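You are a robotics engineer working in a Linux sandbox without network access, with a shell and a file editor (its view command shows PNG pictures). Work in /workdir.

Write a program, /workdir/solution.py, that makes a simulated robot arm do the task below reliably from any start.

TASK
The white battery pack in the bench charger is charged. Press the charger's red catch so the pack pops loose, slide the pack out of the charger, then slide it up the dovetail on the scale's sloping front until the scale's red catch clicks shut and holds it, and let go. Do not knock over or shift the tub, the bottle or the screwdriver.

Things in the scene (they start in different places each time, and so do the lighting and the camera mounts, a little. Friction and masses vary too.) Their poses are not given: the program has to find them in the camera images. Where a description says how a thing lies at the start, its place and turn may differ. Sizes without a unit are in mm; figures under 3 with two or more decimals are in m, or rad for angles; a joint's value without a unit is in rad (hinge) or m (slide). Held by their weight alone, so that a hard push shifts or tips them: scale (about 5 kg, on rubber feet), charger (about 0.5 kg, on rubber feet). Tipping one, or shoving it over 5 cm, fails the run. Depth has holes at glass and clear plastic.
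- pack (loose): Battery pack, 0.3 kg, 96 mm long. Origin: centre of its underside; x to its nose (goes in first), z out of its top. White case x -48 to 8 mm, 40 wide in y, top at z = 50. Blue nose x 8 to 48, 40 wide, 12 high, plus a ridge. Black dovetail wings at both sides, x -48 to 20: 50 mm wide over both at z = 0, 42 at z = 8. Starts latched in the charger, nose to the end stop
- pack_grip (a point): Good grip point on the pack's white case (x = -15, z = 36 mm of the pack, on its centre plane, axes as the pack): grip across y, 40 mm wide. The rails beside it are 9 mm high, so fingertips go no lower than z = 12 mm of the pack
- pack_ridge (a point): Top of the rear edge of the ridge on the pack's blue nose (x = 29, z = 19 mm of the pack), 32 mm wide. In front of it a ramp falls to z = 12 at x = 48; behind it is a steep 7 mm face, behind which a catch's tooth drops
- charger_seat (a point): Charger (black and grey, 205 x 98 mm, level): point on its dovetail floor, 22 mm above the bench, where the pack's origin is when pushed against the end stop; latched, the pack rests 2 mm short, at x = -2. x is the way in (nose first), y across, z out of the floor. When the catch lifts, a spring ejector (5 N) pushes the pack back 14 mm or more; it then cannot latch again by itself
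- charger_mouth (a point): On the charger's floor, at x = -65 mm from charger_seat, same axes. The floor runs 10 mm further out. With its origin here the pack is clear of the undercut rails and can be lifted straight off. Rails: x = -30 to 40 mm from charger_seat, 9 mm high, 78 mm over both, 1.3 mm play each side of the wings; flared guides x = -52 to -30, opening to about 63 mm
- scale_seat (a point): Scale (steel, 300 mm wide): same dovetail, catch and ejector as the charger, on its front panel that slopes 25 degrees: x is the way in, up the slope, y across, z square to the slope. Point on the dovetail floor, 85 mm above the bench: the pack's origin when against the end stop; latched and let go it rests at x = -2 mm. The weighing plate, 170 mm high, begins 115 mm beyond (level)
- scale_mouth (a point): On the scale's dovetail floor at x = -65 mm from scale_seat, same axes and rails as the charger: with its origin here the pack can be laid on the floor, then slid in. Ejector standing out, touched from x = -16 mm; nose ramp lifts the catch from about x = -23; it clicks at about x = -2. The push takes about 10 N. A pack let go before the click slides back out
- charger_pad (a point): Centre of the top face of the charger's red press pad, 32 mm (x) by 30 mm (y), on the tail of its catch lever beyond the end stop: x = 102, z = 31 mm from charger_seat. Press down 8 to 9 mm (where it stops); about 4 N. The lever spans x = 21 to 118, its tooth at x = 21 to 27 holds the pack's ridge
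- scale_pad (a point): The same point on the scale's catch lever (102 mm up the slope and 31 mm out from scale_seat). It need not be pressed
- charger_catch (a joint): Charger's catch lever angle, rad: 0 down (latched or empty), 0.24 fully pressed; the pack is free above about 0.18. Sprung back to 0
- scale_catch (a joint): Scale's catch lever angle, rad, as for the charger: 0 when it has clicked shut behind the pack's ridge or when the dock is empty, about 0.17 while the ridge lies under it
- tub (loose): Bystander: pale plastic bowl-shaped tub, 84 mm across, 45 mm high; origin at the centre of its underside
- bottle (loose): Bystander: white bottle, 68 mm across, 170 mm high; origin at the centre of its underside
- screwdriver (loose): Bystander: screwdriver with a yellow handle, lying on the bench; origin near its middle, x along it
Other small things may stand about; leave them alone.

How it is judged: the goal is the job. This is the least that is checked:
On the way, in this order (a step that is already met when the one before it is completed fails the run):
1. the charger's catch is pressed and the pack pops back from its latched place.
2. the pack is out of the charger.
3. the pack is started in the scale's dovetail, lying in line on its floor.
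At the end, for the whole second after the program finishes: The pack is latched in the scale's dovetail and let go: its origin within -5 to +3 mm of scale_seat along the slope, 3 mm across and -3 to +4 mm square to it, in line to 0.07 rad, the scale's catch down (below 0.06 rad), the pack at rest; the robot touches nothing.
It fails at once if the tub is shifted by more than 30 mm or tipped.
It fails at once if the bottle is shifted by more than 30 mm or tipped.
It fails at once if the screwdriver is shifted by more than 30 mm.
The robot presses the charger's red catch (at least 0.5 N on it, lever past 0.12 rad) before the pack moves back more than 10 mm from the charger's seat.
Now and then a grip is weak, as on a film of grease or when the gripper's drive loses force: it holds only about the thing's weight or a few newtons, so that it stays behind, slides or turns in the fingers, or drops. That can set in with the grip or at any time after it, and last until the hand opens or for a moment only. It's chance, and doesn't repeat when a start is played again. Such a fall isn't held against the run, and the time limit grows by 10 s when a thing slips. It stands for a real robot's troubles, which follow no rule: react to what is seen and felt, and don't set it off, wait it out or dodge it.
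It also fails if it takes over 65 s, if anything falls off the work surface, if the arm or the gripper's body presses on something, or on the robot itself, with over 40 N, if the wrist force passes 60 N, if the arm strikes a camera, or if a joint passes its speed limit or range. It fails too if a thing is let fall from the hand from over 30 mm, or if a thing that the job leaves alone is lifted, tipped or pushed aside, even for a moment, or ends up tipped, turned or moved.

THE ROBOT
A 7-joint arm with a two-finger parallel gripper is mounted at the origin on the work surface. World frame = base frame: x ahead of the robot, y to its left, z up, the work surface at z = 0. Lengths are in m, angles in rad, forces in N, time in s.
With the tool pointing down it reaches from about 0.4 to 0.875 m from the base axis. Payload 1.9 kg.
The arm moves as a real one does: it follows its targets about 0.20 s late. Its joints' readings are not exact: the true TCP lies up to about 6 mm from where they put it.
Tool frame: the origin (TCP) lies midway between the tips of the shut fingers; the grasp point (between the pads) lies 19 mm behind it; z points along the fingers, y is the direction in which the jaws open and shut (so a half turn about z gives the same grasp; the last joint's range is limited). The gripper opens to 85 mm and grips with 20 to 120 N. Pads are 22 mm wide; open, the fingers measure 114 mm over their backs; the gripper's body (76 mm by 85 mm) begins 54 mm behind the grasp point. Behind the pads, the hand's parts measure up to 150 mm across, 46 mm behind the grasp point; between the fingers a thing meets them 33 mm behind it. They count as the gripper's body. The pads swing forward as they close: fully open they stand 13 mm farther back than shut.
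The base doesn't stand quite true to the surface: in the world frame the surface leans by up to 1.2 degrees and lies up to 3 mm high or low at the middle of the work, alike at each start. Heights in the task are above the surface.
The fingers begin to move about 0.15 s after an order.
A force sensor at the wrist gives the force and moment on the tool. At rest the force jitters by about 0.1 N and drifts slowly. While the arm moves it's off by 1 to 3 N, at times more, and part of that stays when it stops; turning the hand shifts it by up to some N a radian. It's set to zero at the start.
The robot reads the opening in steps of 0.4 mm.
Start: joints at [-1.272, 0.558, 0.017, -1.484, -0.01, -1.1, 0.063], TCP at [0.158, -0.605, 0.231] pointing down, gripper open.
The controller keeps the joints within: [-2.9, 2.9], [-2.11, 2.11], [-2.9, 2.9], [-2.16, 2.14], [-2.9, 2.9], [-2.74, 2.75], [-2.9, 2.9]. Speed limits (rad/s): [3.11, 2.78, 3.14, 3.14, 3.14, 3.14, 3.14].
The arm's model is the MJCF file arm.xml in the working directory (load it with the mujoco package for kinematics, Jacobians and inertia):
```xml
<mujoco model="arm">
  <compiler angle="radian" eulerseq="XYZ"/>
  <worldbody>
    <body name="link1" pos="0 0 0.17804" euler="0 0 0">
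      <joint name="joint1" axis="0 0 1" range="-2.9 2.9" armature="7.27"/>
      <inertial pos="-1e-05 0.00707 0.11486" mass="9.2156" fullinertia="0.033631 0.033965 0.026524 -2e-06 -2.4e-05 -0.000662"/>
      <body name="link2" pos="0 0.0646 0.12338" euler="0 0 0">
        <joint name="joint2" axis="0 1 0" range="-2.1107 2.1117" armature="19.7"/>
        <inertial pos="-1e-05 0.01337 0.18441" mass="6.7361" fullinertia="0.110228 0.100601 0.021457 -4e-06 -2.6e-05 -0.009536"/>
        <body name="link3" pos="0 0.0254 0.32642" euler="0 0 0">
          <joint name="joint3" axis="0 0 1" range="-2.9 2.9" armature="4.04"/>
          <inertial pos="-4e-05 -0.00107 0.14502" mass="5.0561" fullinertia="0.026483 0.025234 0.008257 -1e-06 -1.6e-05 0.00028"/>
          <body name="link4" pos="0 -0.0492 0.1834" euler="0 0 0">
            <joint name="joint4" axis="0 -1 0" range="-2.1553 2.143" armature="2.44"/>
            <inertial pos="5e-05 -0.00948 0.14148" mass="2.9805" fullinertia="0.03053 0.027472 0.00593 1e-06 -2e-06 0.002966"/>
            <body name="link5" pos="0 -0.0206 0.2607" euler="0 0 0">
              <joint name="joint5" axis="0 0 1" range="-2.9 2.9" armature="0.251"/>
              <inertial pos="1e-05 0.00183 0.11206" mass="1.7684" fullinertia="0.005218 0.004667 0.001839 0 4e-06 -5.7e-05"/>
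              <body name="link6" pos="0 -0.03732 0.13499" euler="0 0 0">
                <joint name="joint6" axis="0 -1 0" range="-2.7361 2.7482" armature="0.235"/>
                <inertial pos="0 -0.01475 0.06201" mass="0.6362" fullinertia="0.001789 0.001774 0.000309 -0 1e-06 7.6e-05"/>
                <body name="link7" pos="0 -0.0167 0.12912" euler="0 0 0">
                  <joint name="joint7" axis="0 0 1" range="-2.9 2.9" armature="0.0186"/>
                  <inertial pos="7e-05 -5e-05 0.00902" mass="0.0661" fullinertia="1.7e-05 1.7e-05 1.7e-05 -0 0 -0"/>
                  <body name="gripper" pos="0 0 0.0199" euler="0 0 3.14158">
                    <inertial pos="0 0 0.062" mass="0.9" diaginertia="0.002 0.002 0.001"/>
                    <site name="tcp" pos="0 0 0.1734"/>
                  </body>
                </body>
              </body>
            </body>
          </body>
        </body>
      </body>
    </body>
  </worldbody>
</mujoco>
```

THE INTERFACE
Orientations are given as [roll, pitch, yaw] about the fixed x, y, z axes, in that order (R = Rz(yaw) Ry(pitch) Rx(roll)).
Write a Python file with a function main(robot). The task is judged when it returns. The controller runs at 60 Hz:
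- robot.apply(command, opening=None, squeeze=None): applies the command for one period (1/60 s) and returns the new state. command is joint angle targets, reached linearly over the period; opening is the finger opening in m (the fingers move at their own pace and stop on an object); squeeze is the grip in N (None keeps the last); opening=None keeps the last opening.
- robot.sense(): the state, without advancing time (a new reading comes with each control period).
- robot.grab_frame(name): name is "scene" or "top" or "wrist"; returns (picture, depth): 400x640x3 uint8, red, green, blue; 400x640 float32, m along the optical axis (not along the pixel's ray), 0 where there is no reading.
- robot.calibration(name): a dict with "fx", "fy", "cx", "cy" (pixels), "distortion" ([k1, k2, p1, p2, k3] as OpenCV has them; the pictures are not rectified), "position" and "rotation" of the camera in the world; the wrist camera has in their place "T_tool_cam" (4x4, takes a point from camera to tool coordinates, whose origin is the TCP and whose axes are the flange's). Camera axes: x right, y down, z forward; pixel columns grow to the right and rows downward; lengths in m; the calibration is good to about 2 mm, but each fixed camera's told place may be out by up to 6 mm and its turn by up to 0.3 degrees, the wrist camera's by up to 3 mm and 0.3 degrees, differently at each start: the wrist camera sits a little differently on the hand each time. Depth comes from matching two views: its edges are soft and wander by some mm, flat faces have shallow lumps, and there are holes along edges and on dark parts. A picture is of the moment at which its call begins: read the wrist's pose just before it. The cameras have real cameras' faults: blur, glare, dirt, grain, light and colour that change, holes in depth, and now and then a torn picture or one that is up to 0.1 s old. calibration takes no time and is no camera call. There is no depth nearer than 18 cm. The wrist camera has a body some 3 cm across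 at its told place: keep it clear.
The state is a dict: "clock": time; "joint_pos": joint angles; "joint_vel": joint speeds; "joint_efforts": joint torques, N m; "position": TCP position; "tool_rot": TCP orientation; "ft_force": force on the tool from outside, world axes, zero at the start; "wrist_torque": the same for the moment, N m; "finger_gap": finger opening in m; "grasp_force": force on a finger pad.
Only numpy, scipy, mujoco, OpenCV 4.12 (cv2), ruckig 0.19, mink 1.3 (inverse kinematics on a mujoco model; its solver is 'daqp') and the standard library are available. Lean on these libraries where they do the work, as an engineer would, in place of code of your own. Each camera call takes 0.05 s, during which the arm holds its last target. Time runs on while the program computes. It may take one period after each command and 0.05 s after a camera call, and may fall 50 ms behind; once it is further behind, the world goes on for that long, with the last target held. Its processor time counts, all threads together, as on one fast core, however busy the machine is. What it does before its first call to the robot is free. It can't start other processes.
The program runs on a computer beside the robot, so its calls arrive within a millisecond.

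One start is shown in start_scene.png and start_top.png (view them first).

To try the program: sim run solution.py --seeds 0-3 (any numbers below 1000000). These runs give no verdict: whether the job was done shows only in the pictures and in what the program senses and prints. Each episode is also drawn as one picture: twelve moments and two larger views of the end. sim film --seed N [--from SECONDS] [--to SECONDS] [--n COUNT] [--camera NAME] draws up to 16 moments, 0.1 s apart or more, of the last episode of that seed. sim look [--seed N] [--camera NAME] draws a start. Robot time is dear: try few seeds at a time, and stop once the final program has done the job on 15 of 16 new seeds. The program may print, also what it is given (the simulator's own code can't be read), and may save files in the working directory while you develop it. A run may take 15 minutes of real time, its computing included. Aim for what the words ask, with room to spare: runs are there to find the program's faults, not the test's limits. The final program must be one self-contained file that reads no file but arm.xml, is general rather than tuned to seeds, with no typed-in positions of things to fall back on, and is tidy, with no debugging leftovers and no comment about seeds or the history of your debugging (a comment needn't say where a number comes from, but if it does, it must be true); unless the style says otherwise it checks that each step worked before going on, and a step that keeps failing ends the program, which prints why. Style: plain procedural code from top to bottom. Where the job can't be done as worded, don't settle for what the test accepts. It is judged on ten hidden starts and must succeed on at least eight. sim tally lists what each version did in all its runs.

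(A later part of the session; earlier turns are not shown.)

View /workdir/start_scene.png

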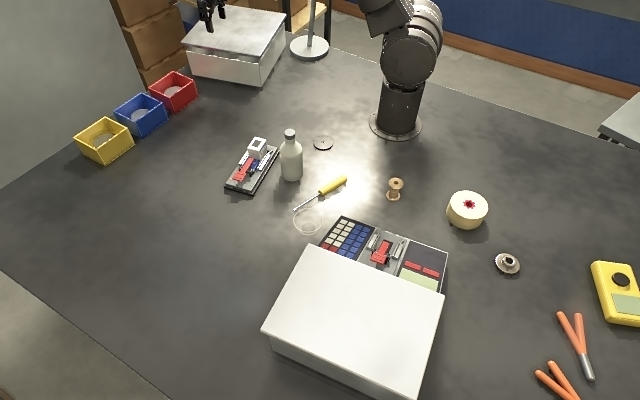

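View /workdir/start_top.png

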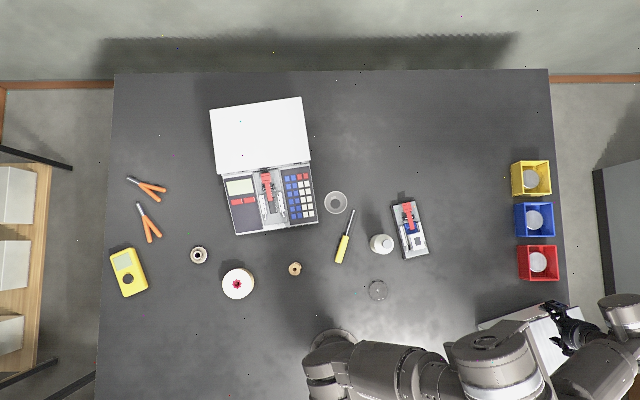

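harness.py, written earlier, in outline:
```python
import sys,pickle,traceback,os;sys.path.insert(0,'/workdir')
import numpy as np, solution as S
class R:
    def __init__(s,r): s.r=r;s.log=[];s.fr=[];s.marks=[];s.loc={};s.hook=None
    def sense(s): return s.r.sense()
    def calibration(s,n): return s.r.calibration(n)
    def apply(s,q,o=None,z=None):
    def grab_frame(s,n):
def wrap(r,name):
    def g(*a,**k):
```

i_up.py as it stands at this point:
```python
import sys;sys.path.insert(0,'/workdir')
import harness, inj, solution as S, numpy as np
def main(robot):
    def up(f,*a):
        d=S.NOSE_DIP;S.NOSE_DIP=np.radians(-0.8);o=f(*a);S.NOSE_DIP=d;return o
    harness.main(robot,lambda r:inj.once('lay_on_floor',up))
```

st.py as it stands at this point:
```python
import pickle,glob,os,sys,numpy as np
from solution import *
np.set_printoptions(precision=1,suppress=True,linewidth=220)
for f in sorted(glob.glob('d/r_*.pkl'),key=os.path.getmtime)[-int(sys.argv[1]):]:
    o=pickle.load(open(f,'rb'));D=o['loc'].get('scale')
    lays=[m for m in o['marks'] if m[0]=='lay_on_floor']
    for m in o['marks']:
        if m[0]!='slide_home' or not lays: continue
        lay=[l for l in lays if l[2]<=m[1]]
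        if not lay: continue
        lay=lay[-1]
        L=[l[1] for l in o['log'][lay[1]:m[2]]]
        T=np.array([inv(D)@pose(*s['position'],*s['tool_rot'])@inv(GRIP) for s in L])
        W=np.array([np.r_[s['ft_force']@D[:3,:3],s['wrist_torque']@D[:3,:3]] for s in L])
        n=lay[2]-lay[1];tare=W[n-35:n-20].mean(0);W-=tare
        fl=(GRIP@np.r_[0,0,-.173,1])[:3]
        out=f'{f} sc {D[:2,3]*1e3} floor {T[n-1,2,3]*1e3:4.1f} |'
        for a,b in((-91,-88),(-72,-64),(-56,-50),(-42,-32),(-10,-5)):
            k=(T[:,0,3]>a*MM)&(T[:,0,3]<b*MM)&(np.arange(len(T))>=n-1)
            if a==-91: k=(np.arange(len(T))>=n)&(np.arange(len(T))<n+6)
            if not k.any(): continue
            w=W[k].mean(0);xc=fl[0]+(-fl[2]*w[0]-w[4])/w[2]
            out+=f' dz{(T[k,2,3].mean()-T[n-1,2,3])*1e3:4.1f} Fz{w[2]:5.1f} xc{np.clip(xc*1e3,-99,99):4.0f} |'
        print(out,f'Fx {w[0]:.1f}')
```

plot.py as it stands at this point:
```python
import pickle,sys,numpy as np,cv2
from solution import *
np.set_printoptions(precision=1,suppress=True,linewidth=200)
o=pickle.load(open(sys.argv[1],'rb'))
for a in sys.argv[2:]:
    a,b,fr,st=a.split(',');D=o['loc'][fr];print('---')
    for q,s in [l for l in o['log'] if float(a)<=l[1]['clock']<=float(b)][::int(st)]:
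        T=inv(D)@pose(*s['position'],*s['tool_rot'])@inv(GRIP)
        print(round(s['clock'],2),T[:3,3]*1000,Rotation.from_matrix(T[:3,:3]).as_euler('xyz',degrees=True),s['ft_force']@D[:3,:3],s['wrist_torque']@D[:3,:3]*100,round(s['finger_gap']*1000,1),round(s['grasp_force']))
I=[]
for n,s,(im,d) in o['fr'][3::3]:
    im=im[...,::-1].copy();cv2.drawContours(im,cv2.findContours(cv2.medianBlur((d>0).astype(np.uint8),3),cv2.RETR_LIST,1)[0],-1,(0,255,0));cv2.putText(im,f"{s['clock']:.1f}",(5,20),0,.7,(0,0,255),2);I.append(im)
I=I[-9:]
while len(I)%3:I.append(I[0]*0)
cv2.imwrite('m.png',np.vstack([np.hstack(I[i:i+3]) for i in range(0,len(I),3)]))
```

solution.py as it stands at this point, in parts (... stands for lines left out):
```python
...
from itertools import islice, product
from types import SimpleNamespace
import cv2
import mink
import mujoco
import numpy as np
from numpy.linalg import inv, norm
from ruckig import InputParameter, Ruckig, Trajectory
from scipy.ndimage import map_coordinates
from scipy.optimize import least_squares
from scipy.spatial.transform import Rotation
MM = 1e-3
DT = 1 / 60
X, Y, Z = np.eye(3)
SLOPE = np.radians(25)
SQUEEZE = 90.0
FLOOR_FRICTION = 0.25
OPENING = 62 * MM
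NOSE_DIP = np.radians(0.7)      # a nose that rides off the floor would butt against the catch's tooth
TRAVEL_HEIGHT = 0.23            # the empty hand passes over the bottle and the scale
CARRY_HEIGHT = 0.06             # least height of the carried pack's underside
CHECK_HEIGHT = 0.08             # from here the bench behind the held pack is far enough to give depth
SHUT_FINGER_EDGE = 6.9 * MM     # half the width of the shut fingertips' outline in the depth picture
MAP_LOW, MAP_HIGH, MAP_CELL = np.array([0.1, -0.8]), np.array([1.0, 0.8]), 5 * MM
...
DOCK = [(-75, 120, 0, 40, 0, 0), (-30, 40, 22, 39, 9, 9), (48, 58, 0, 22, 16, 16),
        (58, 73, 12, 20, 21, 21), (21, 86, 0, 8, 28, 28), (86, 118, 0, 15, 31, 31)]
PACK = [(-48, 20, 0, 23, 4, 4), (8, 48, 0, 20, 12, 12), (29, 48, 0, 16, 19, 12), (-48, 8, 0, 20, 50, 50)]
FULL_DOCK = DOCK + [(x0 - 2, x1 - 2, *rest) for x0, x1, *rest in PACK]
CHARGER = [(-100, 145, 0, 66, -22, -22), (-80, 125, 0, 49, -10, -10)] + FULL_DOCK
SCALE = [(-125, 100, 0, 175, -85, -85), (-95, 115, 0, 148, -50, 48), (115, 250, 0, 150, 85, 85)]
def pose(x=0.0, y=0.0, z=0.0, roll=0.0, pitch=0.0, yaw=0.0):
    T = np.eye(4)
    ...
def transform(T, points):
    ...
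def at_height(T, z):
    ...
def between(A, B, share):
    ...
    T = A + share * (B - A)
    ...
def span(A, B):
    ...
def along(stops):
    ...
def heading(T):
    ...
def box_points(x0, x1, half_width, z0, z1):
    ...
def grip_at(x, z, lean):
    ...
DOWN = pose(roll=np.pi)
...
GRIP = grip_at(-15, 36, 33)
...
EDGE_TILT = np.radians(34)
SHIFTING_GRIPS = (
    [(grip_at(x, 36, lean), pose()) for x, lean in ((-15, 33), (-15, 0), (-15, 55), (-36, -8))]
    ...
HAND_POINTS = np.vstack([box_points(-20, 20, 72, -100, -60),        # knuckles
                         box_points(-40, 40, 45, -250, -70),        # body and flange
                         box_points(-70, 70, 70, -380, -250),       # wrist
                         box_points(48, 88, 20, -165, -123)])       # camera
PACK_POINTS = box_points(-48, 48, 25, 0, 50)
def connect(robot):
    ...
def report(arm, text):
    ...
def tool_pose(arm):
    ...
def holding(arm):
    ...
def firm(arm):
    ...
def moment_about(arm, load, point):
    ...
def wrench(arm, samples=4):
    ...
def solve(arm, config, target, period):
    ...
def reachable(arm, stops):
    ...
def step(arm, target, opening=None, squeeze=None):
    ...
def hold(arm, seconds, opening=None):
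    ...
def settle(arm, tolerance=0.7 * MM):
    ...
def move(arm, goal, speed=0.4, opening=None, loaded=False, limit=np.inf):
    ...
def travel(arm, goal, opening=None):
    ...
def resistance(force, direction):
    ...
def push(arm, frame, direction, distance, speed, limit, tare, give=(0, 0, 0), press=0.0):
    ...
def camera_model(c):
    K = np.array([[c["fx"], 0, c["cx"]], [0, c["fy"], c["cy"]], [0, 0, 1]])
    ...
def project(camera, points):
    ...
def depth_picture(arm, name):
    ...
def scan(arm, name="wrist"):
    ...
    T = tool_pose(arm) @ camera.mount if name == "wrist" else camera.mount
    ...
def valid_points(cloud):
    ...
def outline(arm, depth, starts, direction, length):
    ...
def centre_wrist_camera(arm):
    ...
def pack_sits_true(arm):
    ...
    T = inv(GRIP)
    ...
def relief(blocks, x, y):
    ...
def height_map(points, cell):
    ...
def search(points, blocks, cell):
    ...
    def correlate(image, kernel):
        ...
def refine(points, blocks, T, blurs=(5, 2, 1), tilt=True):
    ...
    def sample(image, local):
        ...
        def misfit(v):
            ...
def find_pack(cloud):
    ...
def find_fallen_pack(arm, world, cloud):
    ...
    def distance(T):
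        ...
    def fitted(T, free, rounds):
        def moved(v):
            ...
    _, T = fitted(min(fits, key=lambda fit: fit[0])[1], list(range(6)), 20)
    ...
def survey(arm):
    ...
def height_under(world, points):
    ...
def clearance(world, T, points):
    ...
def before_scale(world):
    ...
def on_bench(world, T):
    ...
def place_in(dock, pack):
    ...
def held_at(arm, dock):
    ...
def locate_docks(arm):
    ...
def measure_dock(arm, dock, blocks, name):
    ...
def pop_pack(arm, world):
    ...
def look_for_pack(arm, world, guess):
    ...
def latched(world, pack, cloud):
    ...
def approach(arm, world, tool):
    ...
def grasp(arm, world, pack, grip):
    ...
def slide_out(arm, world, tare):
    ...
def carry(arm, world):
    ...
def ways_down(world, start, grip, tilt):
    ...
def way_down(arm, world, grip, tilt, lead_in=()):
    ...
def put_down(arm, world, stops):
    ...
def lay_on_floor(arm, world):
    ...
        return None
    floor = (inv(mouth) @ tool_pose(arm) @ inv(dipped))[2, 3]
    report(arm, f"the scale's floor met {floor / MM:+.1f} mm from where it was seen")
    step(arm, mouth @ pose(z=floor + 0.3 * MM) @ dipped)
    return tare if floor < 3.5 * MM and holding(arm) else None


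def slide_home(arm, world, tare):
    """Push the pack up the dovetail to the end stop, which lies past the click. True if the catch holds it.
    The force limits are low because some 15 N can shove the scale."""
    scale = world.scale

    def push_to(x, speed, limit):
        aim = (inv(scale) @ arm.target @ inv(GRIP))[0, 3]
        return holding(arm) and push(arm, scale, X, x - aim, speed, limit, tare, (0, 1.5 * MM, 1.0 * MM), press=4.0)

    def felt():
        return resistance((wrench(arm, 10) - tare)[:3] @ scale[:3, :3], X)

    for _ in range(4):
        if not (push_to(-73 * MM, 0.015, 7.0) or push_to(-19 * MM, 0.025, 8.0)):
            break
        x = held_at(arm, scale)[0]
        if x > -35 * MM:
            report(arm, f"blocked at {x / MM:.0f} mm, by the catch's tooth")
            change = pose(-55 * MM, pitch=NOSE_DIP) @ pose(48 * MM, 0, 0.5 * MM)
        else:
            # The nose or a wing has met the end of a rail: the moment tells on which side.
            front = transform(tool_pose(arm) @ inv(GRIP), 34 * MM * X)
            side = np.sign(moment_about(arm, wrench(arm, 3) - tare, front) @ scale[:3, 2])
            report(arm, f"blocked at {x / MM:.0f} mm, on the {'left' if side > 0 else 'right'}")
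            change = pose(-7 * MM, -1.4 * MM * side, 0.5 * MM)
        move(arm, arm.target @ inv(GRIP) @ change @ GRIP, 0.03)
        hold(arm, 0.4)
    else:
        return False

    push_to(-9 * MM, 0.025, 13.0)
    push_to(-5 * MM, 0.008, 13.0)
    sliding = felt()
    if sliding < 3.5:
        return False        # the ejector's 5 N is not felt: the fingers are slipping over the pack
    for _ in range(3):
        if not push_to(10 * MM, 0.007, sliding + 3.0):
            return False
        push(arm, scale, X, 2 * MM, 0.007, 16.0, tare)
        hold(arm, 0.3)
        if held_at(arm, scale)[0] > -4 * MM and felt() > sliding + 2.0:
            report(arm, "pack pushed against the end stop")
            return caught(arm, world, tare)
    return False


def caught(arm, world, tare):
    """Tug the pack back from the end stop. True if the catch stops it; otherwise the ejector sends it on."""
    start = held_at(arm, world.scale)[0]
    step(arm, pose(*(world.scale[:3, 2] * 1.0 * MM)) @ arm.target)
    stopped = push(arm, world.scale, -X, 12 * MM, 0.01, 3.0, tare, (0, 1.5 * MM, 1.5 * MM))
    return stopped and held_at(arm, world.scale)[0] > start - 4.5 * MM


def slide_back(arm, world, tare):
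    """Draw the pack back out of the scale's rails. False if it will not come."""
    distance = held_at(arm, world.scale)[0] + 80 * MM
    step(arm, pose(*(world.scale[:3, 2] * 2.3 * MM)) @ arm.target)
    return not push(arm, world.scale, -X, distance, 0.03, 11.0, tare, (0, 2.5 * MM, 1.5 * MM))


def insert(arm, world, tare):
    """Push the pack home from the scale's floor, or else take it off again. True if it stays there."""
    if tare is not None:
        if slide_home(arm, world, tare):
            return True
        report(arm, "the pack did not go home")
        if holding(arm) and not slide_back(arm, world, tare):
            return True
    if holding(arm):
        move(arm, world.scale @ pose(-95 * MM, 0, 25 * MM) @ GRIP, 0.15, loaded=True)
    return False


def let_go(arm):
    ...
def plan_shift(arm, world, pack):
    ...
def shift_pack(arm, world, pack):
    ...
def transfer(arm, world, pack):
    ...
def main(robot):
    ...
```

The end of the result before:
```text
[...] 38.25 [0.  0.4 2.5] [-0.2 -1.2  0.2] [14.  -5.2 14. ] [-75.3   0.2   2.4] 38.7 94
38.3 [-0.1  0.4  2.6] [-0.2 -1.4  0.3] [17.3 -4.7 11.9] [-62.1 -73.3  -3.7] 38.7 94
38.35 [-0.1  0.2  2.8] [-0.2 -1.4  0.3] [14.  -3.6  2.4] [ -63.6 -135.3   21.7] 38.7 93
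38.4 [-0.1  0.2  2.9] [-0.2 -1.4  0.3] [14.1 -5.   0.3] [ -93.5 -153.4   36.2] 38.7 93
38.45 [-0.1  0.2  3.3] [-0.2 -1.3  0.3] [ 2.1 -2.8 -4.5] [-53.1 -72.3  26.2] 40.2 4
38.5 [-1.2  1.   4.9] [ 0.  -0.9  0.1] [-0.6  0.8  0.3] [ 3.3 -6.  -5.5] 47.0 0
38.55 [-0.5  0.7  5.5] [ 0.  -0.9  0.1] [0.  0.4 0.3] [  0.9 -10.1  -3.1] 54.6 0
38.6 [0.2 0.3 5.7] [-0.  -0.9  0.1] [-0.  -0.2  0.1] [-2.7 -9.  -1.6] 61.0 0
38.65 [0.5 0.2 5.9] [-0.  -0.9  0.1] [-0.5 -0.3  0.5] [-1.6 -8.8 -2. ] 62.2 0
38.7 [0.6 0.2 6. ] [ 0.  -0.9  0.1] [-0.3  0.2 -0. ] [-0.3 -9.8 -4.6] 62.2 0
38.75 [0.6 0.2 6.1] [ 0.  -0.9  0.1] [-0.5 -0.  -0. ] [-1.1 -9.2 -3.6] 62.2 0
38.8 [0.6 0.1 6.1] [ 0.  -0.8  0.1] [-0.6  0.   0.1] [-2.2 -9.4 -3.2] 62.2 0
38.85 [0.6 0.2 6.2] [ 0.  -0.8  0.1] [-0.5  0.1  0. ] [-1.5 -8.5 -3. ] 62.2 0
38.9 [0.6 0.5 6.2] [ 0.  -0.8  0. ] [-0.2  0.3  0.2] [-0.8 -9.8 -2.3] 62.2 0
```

```bash
cd /workdir && python - <<'E'
s=open('solution.py').read()
def rep(a,b):
    global s
    assert s.count(a)==1,a
    s=s.replace(a,b)
i=s.index('def caught(');j=s.index('def slide_back(')
s=s[:i]+s[j:]
rep('''    """Push the pack up the dovetail to the end stop, which lies past the click. True if the catch holds it.
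''','''    """Push the pack up the dovetail. True if it meets the end stop, which lies past the click.
''')
rep('''        if not (push_to(-73 * MM, 0.015, 7.0) or push_to(-19 * MM, 0.025, 8.0)):
            break
        x = held_at(arm, scale)[0]
        if x > -35 * MM:
            report(arm, f"blocked at {x / MM:.0f} mm, by the catch's tooth")
            change = pose(-55 * MM, pitch=NOSE_DIP) @ pose(48 * MM, 0, 0.5 * MM)
''','''        blocked = push_to(-73 * MM, 0.015, 7.0) or push_to(-30 * MM, 0.025, 8.0) or push_to(-9 * MM, 0.025, 13.0)
        x = held_at(arm, scale)[0]
        if not blocked or x > -18 * MM:
            break
        if x > -33 * MM:
            report(arm, f"blocked at {x / MM:.0f} mm, by the catch's tooth")
            change = pose(-55 * MM, 0, 0.5 * MM, pitch=NOSE_DIP) @ pose(48 * MM)      # back, with the nose lower
''')
rep('''    push_to(-9 * MM, 0.025, 13.0)
    push_to(-5''','''    push_to(-5''')
rep('''        push(arm, scale, X, 2 * MM, 0.007, 16.0, tare)
        hold(arm, 0.3)
        if held_at(arm, scale)[0] > -4 * MM and felt() > sliding + 2.0:
            report(arm, "pack pushed against the end stop")
            return caught(arm, world, tare)
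''','''        # A stop short of the seat may be only friction, so the push follows through that much further.
        push(arm, scale, X, 2 * MM + np.clip(-held_at(arm, scale)[0], 0, 5 * MM), 0.007, 16.0, tare)
        hold(arm, 0.3)
        x = held_at(arm, scale)[0]
        if x > -3 * MM and felt() > sliding + 2.0:
            report(arm, f"the end stop met {x / MM:+.1f} mm from where it was seen")
            return True
''')
open('solution.py','w').write(s)
E
sed -n '/^def slide_home/,/^def slide_back/p' solution.py
sed -i 's/-0.8/-1.8/' i_up.py; sed 's/-1.8/1.7/' i_up.py > i_dn.py
cat > i_out.py <<'E'
import sys;sys.path.insert(0,'/workdir')
import harness, inj, solution as S
def main(robot):
    def early(f,arm,world,tare):
        S.push(arm,world.scale,S.X,.084,.02,18,tare,(0,.0015,.001),press=4.);S.hold(arm,1.0);return True
    harness.main(robot,lambda r:inj.once('slide_home',early))
E
sim run i_up.py --seeds 113; sim run i_dn.py --seeds 107; sim run i_out.py --seeds 113; python st.py 3
```

```text
def slide_home(arm, world, tare):
    """Push the pack up the dovetail. True if it meets the end stop, which lies past the click.
    The force limits are low because some 15 N can shove the scale."""
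    scale = world.scale

    def push_to(x, speed, limit):
        aim = (inv(scale) @ arm.target @ inv(GRIP))[0, 3]
        return holding(arm) and push(arm, scale, X, x - aim, speed, limit, tare, (0, 1.5 * MM, 1.0 * MM), press=4.0)

    def felt():
        return resistance((wrench(arm, 10) - tare)[:3] @ scale[:3, :3], X)

    for _ in range(4):
        blocked = push_to(-73 * MM, 0.015, 7.0) or push_to(-30 * MM, 0.025, 8.0) or push_to(-9 * MM, 0.025, 13.0)
        x = held_at(arm, scale)[0]
        if not blocked or x > -18 * MM:
            break
        if x > -33 * MM:
            report(arm, f"blocked at {x / MM:.0f} mm, by the catch's tooth")
            change = pose(-55 * MM, 0, 0.5 * MM, pitch=NOSE_DIP) @ pose(48 * MM)      # back, with the nose lower
        else:
            # The nose or a wing has met the end of a rail: the moment tells on which side.
            front = transform(tool_pose(arm) @ inv(GRIP), 34 * MM * X)
            side = np.sign(moment_about(arm, wrench(arm, 3) - tare, front) @ scale[:3, 2])
            report(arm, f"blocked at {x / MM:.0f} mm, on the {'left' if side > 0 else 'right'}")
            change = pose(-7 * MM, -1.4 * MM * side, 0.5 * MM)
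        move(arm, arm.target @ inv(GRIP) @ change @ GRIP, 0.03)
        hold(arm, 0.4)
    else:
        return False

    push_to(-5 * MM, 0.008, 13.0)
    sliding = felt()
    if sliding < 3.5:
        return False        # the ejector's 5 N is not felt: the fingers are slipping over the pack
    for _ in range(3):
        if not push_to(10 * MM, 0.007, sliding + 3.0):
            return False
        # A stop short of the seat may be only friction, so the push follows through that much further.
        push(arm, scale, X, 2 * MM + np.clip(-held_at(arm, scale)[0], 0, 5 * MM), 0.007, 16.0, tare)
        hold(arm, 0.3)
        x = held_at(arm, scale)[0]
        if x > -3 * MM and felt() > sliding + 2.0:
            report(arm, f"the end stop met {x / MM:+.1f} mm from where it was seen")
            return True
    return False


def slide_back(arm, world, tare):
seed 113: ran (34.34 s, 0.89 s of it while the program computed)
  peaks (forces smoothed over 0.04 s; joint_speed as a share of its limit): {'wrist_N': 16.78, 'joint_speed': 0.41}
  printed:
      3.1 s  scale measured, 85% of the points fit
      6.0 s  charger measured, 86% of the points fit
          [locate_docks 0.9-6.0 peak 5 N ]
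     11.9 s  pack popped loose
          [pop_pack 6.2-11.9 peak 17 N [-39.9   0.6  -2.5  -0.    0.    0. ]]
          [grasp 12.1-15.2 peak 10 N ]
          [slide_out 15.2-16.9 peak 4 N ]
     16.9 s  carrying it 60 mm above the bench
          [carry 16.9-20.9 peak 6 N ]
     24.3 s  the scale's floor met +1.9 mm from where it was seen
          [lay_on_floor 21.4-24.3 peak 11 N ]
     30.5 s  the end stop met +0.5 mm from where it was seen
          [slide_home 24.3-30.5 peak 15 N ]
          [look_for_pack 31.0-32.7 peak 4 N [-0.2  0.1 -0.8  0.3  0.4  0. ]]
     32.7 s  done: the pack is latched in the scale
    d/r_21159.pkl
seed 113 drawn, picture: /workdir/pics/film_69_113.png
1 run
seed 107: ran (33.87 s, 0.77 s of it while the program computed)
  peaks (forces smoothed over 0.04 s; joint_speed as a share of its limit): {'wrist_N': 16.3, 'joint_speed': 0.43}
  printed:
      3.1 s  scale measured, 85% of the points fit
      5.9 s  charger measured, 86% of the points fit
          [locate_docks 0.7-5.9 peak 6 N ]
     11.6 s  pack popped loose
          [pop_pack 6.2-11.6 peak 16 N [-44.    0.3  -0.3  -0.2  -0.2  -1. ]]
          [grasp 11.7-14.9 peak 8 N ]
          [slide_out 14.9-16.5 peak 5 N ]
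     16.5 s  carrying it 60 mm above the bench
          [carry 16.5-20.0 peak 7 N ]
     23.8 s  the scale's floor met -0.8 mm from where it was seen
          [lay_on_floor 20.4-23.8 peak 9 N ]
     30.0 s  the end stop met -0.3 mm from where it was seen
          [slide_home 23.8-30.0 peak 16 N ]
          [look_for_pack 30.4-32.3 peak 3 N [ 0.3 -0.7 -0.6 -0.   0.5  0.7]]
     32.3 s  done: the pack is latched in the scale
    d/r_22665.pkl
seed 107 drawn, picture: /workdir/pics/film_70_107.png
1 run
seed 113: ran (55.88 s, 1.59 s of it while the program computed)
  peaks (forces smoothed over 0.04 s; joint_speed as a share of its limit): {'wrist_N': 16.61, 'joint_speed': 0.41}
  printed:
      3.5 s  scale measured, 85% of the points fit
      6.5 s  charger measured, 87% of the points fit
          [locate_docks 1.3-6.5 peak 7 N ]
     12.5 s  pack popped loose
          [pop_pack 6.7-12.5 peak 17 N [-38.    0.9  -2.4   0.1  -0.1   0.1]]
          [grasp 12.6-15.8 peak 10 N ]
          [slide_out 15.8-17.5 peak 4 N ]
     17.5 s  carrying it 60 mm above the bench
          [carry 17.5-21.5 peak 5 N ]
     25.1 s  the scale's floor met +0.4 mm from where it was seen
          [lay_on_floor 22.0-25.1 peak 11 N ]
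          [look_for_pack 30.8-34.0 peak 4 N [-121.6   -2.1  -13.8    0.1   -1.7   -0. ]]
          [grasp 34.2-38.6 peak 9 N ]
     38.6 s  carrying it 91 mm above the bench
          [carry 38.6-41.4 peak 6 N ]
     45.6 s  the scale's floor met -3.2 mm from where it was seen
          [lay_on_floor 41.9-45.6 peak 12 N ]
     51.8 s  the end stop met +0.9 mm from where it was seen
          [slide_home 45.6-51.8 peak 16 N ]
          [look_for_pack 52.2-54.1 peak 3 N [-0.2  0.5 -1.1  0.2  0.4  0.2]]
     54.1 s  done: the pack is latched in the scale
    d/r_24177.pkl
seed 113 drawn, picture: /workdir/pics/film_71_113.png
1 run
d/r_21159.pkl sc [ 556.4 -356. ] floor  0.4 | dz-0.0 Fz 15.1 xc   9 | dz 1.1 Fz  9.5 xc -19 | dz 1.7 Fz 10.8 xc -42 | dz 2.2 Fz 11.1 xc -55 | dz 2.6 Fz  5.3 xc -99 | Fx -8.4
d/r_22665.pkl sc [ 606.5 -235.8] floor  0.5 | dz-0.1 Fz 14.6 xc  33 | dz 0.5 Fz  1.9 xc  78 | dz 0.6 Fz  2.8 xc  63 | dz 0.6 Fz  3.1 xc  58 | dz 1.0 Fz  5.1 xc  73 | Fx -9.7
d/r_24177.pkl sc [ 556.4 -356. ] floor -2.6 | dz-0.0 Fz 16.1 xc   0 | dz 0.6 Fz  6.5 xc -32 | dz 0.8 Fz  8.4 xc -34 | dz 1.1 Fz  7.6 xc -57 | dz 1.2 Fz  4.1 xc -99 | Fx -7.8
```

```bash
cd /workdir && python plot.py d/r_21159.pkl 26.2,28.6,scale,2; sim film --seed 113 --from 27.5 --to 35 --n 12 --camera wrist
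```

```text
---
26.2 [-59.6  -0.3   1.8] [-0.  -1.7 -0. ] [-4.2 -0.7  7.9] [  9.4 134.1  -1.3] 38.7 91
26.23 [-58.8  -0.3   1.9] [-0.  -1.7 -0. ] [-4.  -0.7  8.3] [  9.8 136.3  -0.3] 38.7 91
26.27 [-58.   -0.3   1.9] [-0.  -1.7 -0. ] [-3.8  0.3  8.5] [  9.9 139.7  -0.3] 38.7 91
26.3 [-57.2  -0.3   1.9] [-0.  -1.7 -0. ] [-4.1  0.3  8.2] [ 10.1 140.    0.7] 38.7 91
26.33 [-56.3  -0.3   1.9] [-0.  -1.7 -0. ] [-4.   0.6  7.9] [ 10. 143.  -1.] 38.7 91
26.37 [-55.6  -0.3   2. ] [-0.  -1.7 -0. ] [-4.2 -0.4  8. ] [  9.9 144.1   0.3] 38.7 91
26.4 [-54.7  -0.3   2. ] [-0.  -1.7 -0. ] [-3.9 -0.4  7.8] [  9.  147.2  -0.7] 38.7 91
26.43 [-54.   -0.3   2. ] [-0.  -1.7 -0. ] [-3.9 -0.3  8.1] [  8.3 148.   -0.6] 38.7 91
26.47 [-53.1  -0.3   2.1] [-0.  -1.7 -0. ] [-4.3  0.5  7.9] [  9.9 149.1  -2.1] 38.7 91
26.5 [-52.3  -0.3   2.1] [-0.  -1.7 -0. ] [-4.7  0.2  8.2] [  9.8 151.5  -0.4] 38.7 91
26.53 [-51.5  -0.3   2.1] [-0.  -1.7 -0. ] [-4.9  0.8  8.3] [  8.7 151.6  -0.7] 38.7 91
26.57 [-50.6  -0.3   2.1] [-0.  -1.7 -0. ] [-5.   0.2  8.5] [  8.7 153.9   0. ] 38.7 91
26.6 [-49.8  -0.3   2.2] [-0.  -1.7 -0. ] [-4.3  0.5  8.8] [  8.9 155.9  -0.3] 38.7 91
26.63 [-49.   -0.3   2.2] [-0.  -1.7 -0. ] [-4.  -0.   8.9] [  9.1 157.2   0.3] 38.7 91
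26.67 [-48.2  -0.3   2.2] [-0.  -1.7 -0. ] [-4.8  0.5  8.6] [  8.4 159.7   0.2] 38.7 91
26.7 [-47.4  -0.3   2.3] [-0.  -1.7 -0. ] [-5.3  0.5  7.9] [  2.5 166.1   3.1] 38.7 91
26.73 [-46.5  -0.4   2.3] [-0.  -1.7 -0. ] [-4.7 -0.2  8.5] [ -6.4 165.    3.6] 38.7 91
26.77 [-45.7  -0.4   2.3] [-0.  -1.7 -0. ] [-4.8 -0.4  9. ] [ -5.  166.7   4.1] 38.7 91
26.8 [-44.9  -0.5   2.3] [-0.  -1.7 -0. ] [-4.9 -0.4  9.1] [ -4.5 165.9   3.8] 38.7 91
26.83 [-44.1  -0.5   2.4] [-0.  -1.7 -0. ] [-5.  -0.4  8.9] [ -5.4 166.9   3.9] 38.7 91
26.87 [-43.3  -0.5   2.4] [-0.  -1.7 -0. ] [-4.8 -0.4  8.7] [ -7.  168.4   3.8] 38.7 91
26.9 [-42.4  -0.5   2.4] [-0.  -1.7 -0. ] [-4.8 -0.8  8. ] [ -7.1 169.8   4.2] 38.7 91
26.93 [-41.6  -0.5   2.4] [-0.  -1.7 -0. ] [-4.9 -0.6  8.3] [ -8.  171.    5.6] 38.7 91
26.97 [-40.8  -0.5   2.5] [-0.  -1.7 -0. ] [-5.  -1.   8.6] [ -8.5 171.    5.9] 38.7 91
27.0 [-39.9  -0.5   2.5] [-0.  -1.7 -0. ] [-4.8 -1.2  8.7] [ -8.4 172.2   5.5] 38.7 91
27.03 [-39.1  -0.6   2.5] [-0.  -1.7 -0. ] [-4.7 -1.5  8.7] [ -8.9 173.    5.6] 38.7 91
27.07 [-38.3  -0.5   2.6] [-0.  -1.7 -0. ] [-4.7 -0.9  8.8] [ -9.3 174.4   5.6] 38.7 91
27.1 [-37.5  -0.5   2.6] [-0.  -1.7 -0. ] [-5.2 -0.9  8.2] [ -9.  174.8   6.5] 38.7 91
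27.13 [-36.7  -0.5   2.6] [-0.  -1.7 -0. ] [-5.1 -0.5  8.7] [-10.3 177.    7. ] 38.7 91
27.17 [-35.8  -0.6   2.6] [-0.  -1.7 -0. ] [-4.8 -0.9  8.3] [ -9.2 177.4   7.6] 38.7 91
27.2 [-35.   -0.5   2.6] [-0.  -1.7 -0. ] [-4.8 -1.1  8.5] [ -9.7 177.8   6.5] 38.7 91
27.23 [-34.2  -0.6   2.7] [-0.  -1.7 -0. ] [-4.8 -1.2  8.2] [ -9.9 179.3   6.5] 38.7 91
27.27 [-33.3  -0.5   2.7] [-0.  -1.7 -0. ] [-4.8 -1.3  8.2] [-10.9 180.4   6.4] 38.7 91
27.3 [-32.5  -0.5   2.7] [-0.  -1.7 -0. ] [-5.1 -1.1  8.6] [-11.2 180.9   6.9] 38.7 91
27.33 [-31.7  -0.6   2.7] [-0.  -1.7 -0. ] [-4.7 -1.3  8.6] [-10.7 183.1   6.2] 38.7 91
27.37 [-30.8  -0.6   2.8] [-0.  -1.7 -0. ] [-5.  -0.9  8.8] [-10.7 183.7   5.1] 38.7 91
27.4 [-30.   -0.6   2.8] [-0.  -1.6 -0. ] [-5.5 -1.   8.4] [-10.6 184.3   6.2] 38.7 91
27.43 [-29.2  -0.6   2.8] [-0.  -1.6 -0. ] [-5.1 -1.3  8. ] [-11.1 185.2   6.6] 38.7 91
27.47 [-28.4  -0.6   2.9] [-0.  -1.6 -0. ] [-5.1 -0.8  8.4] [-10.9 186.3   6.3] 38.7 91
27.5 [-27.5  -0.6   2.9] [-0.  -1.6 -0. ] [-4.7 -0.7  8.5] [-10.7 187.6   6.1] 38.7 91
27.53 [-26.7  -0.6   2.9] [-0.  -1.6 -0. ] [-4.2 -0.9  8.6] [-11.3 187.7   6.9] 38.7 91
27.57 [-25.9  -0.6   2.9] [-0.  -1.6 -0. ] [-4.6 -0.8  8. ] [-11.4 188.5   6.2] 38.7 91
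27.6 [-25.1  -0.6   2.9] [-0.  -1.6 -0. ] [-4.4 -1.4  8.4] [-12.  187.1   7. ] 38.7 91
27.63 [-24.2  -0.6   3. ] [-0.  -1.6 -0. ] [-4.5 -1.3  8.2] [-10.6 185.4   7. ] 38.7 91
27.67 [-23.5  -0.5   2.9] [-0.  -1.6 -0. ] [-7.9 -1.7  4.3] [-21.6 210.9  11.9] 38.7 91
27.7 [-23.   -0.5   2.9] [-0.  -1.6 -0. ] [-7.1 -1.5  4.9] [-26.8 195.8  13. ] 38.7 91
27.73 [-22.2  -0.4   2.9] [-0.  -1.6 -0. ] [-6.8 -1.1  6.2] [-18.9 204.8   9.2] 38.7 91
27.77 [-21.4  -0.4   2.9] [-0.  -1.6 -0. ] [-6.8 -1.4  6.1] [-17.6 202.4   8.3] 38.7 91
27.8 [-20.6  -0.4   2.9] [-0.  -1.6 -0. ] [-6.1 -1.5  6. ] [-15.2 201.1   8.2] 38.7 91
27.83 [-19.7  -0.4   2.9] [ 0.  -1.6 -0. ] [-5.8 -1.1  5.8] [-15.3 199.4   8.2] 38.7 91
27.87 [-18.9  -0.4   2.9] [ 0.  -1.6 -0. ] [-5.8 -0.9  5.8] [-14.8 198.1   7.5] 38.7 91
27.9 [-18.   -0.4   2.9] [-0.  -1.6 -0. ] [-6.1 -0.7  5.7] [-14.8 196.5   7.9] 38.7 91
27.93 [-17.1  -0.4   3. ] [-0.  -1.6 -0. ] [-6.3 -0.8  5.2] [-15.6 195.4   6.6] 38.7 91
27.97 [-16.3  -0.4   2.9] [-0.  -1.6 -0. ] [-6.6 -0.9  5.6] [-14.4 194.9   7.4] 38.7 91
28.0 [-15.5  -0.4   3. ] [-0.  -1.6 -0. ] [-6.8 -0.7  5.6] [-14.6 194.    6.8] 38.7 91
28.03 [-14.6  -0.4   3. ] [-0.  -1.6 -0. ] [-6.5 -0.7  5.3] [-13.9 193.3   7.9] 38.7 91
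28.07 [-13.8  -0.4   3. ] [-0.  -1.6 -0. ] [-6.1 -1.2  5.3] [-13.5 192.4   7.5] 38.7 91
28.1 [-13.3  -0.4   3. ] [ 0.  -1.6 -0.1] [-9.7 -2.3  3.1] [-34.1 221.7  14.6] 38.7 91
28.13 [-12.9  -0.3   3. ] [ 0.  -1.5 -0.1] [-10.   -2.1   3.5] [-35.8 224.8  13.4] 38.7 91
28.17 [-12.5  -0.3   3. ] [ 0.  -1.5 -0.1] [-10.2  -2.1   3.9] [-32.5 234.8  13.4] 38.7 91
28.2 [-12.2  -0.3   2.9] [ 0.  -1.5 -0.1] [-10.1  -1.8   3.9] [-28.6 235.9  10.4] 38.7 91
28.23 [-11.8  -0.3   2.9] [ 0.  -1.5 -0.1] [-10.4  -1.5   3.8] [-25.  236.9  10.3] 38.7 91
28.27 [-11.5  -0.3   2.9] [ 0.  -1.5 -0.1] [-10.1  -1.3   3.7] [-22.4 234.9   7.9] 38.7 91
28.3 [-11.1  -0.3   2.9] [ 0.  -1.5 -0.1] [-10.2  -0.9   3.9] [-19.2 230.5   7.4] 38.7 91
28.33 [-10.7  -0.3   2.9] [ 0.  -1.5 -0. ] [-10.3  -0.7   3.4] [-16.8 227.7   6.6] 38.7 91
28.37 [-10.4  -0.3   2.9] [ 0.  -1.5 -0. ] [-10.2  -0.9   2.6] [-14.4 224.6   6.1] 38.7 91
28.4 [-10.1  -0.3   2.9] [ 0.  -1.5 -0. ] [-10.5  -1.    2.4] [-13.9 222.2   6.4] 38.7 91
28.43 [-9.8 -0.3  2.9] [ 0.  -1.5 -0. ] [-10.3  -0.8   2.2] [-12.7 221.2   5.6] 38.7 91
28.47 [-9.5 -0.3  2.9] [ 0.  -1.5 -0. ] [-10.3  -0.5   2.3] [-11.7 220.3   6.1] 38.7 91
28.5 [-9.2 -0.3  2.9] [ 0.  -1.5 -0. ] [-10.2  -0.6   2.3] [-11.2 218.6   5.5] 38.7 91
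28.53 [-9.  -0.3  3. ] [ 0.  -1.5 -0. ] [-10.1  -0.7   2.1] [-11.1 218.5   4.4] 38.7 91
28.57 [-8.7 -0.3  2.9] [ 0.  -1.5 -0. ] [-10.1  -1.    2.4] [-10.9 217.7   4.9] 38.7 91
28.6 [-8.4 -0.3  2.9] [ 0.  -1.5 -0. ] [-10.3  -1.8   3.7] [-36.4 234.2  14.9] 38.7 91
picture: /workdir/pics/part_7_113.png
```

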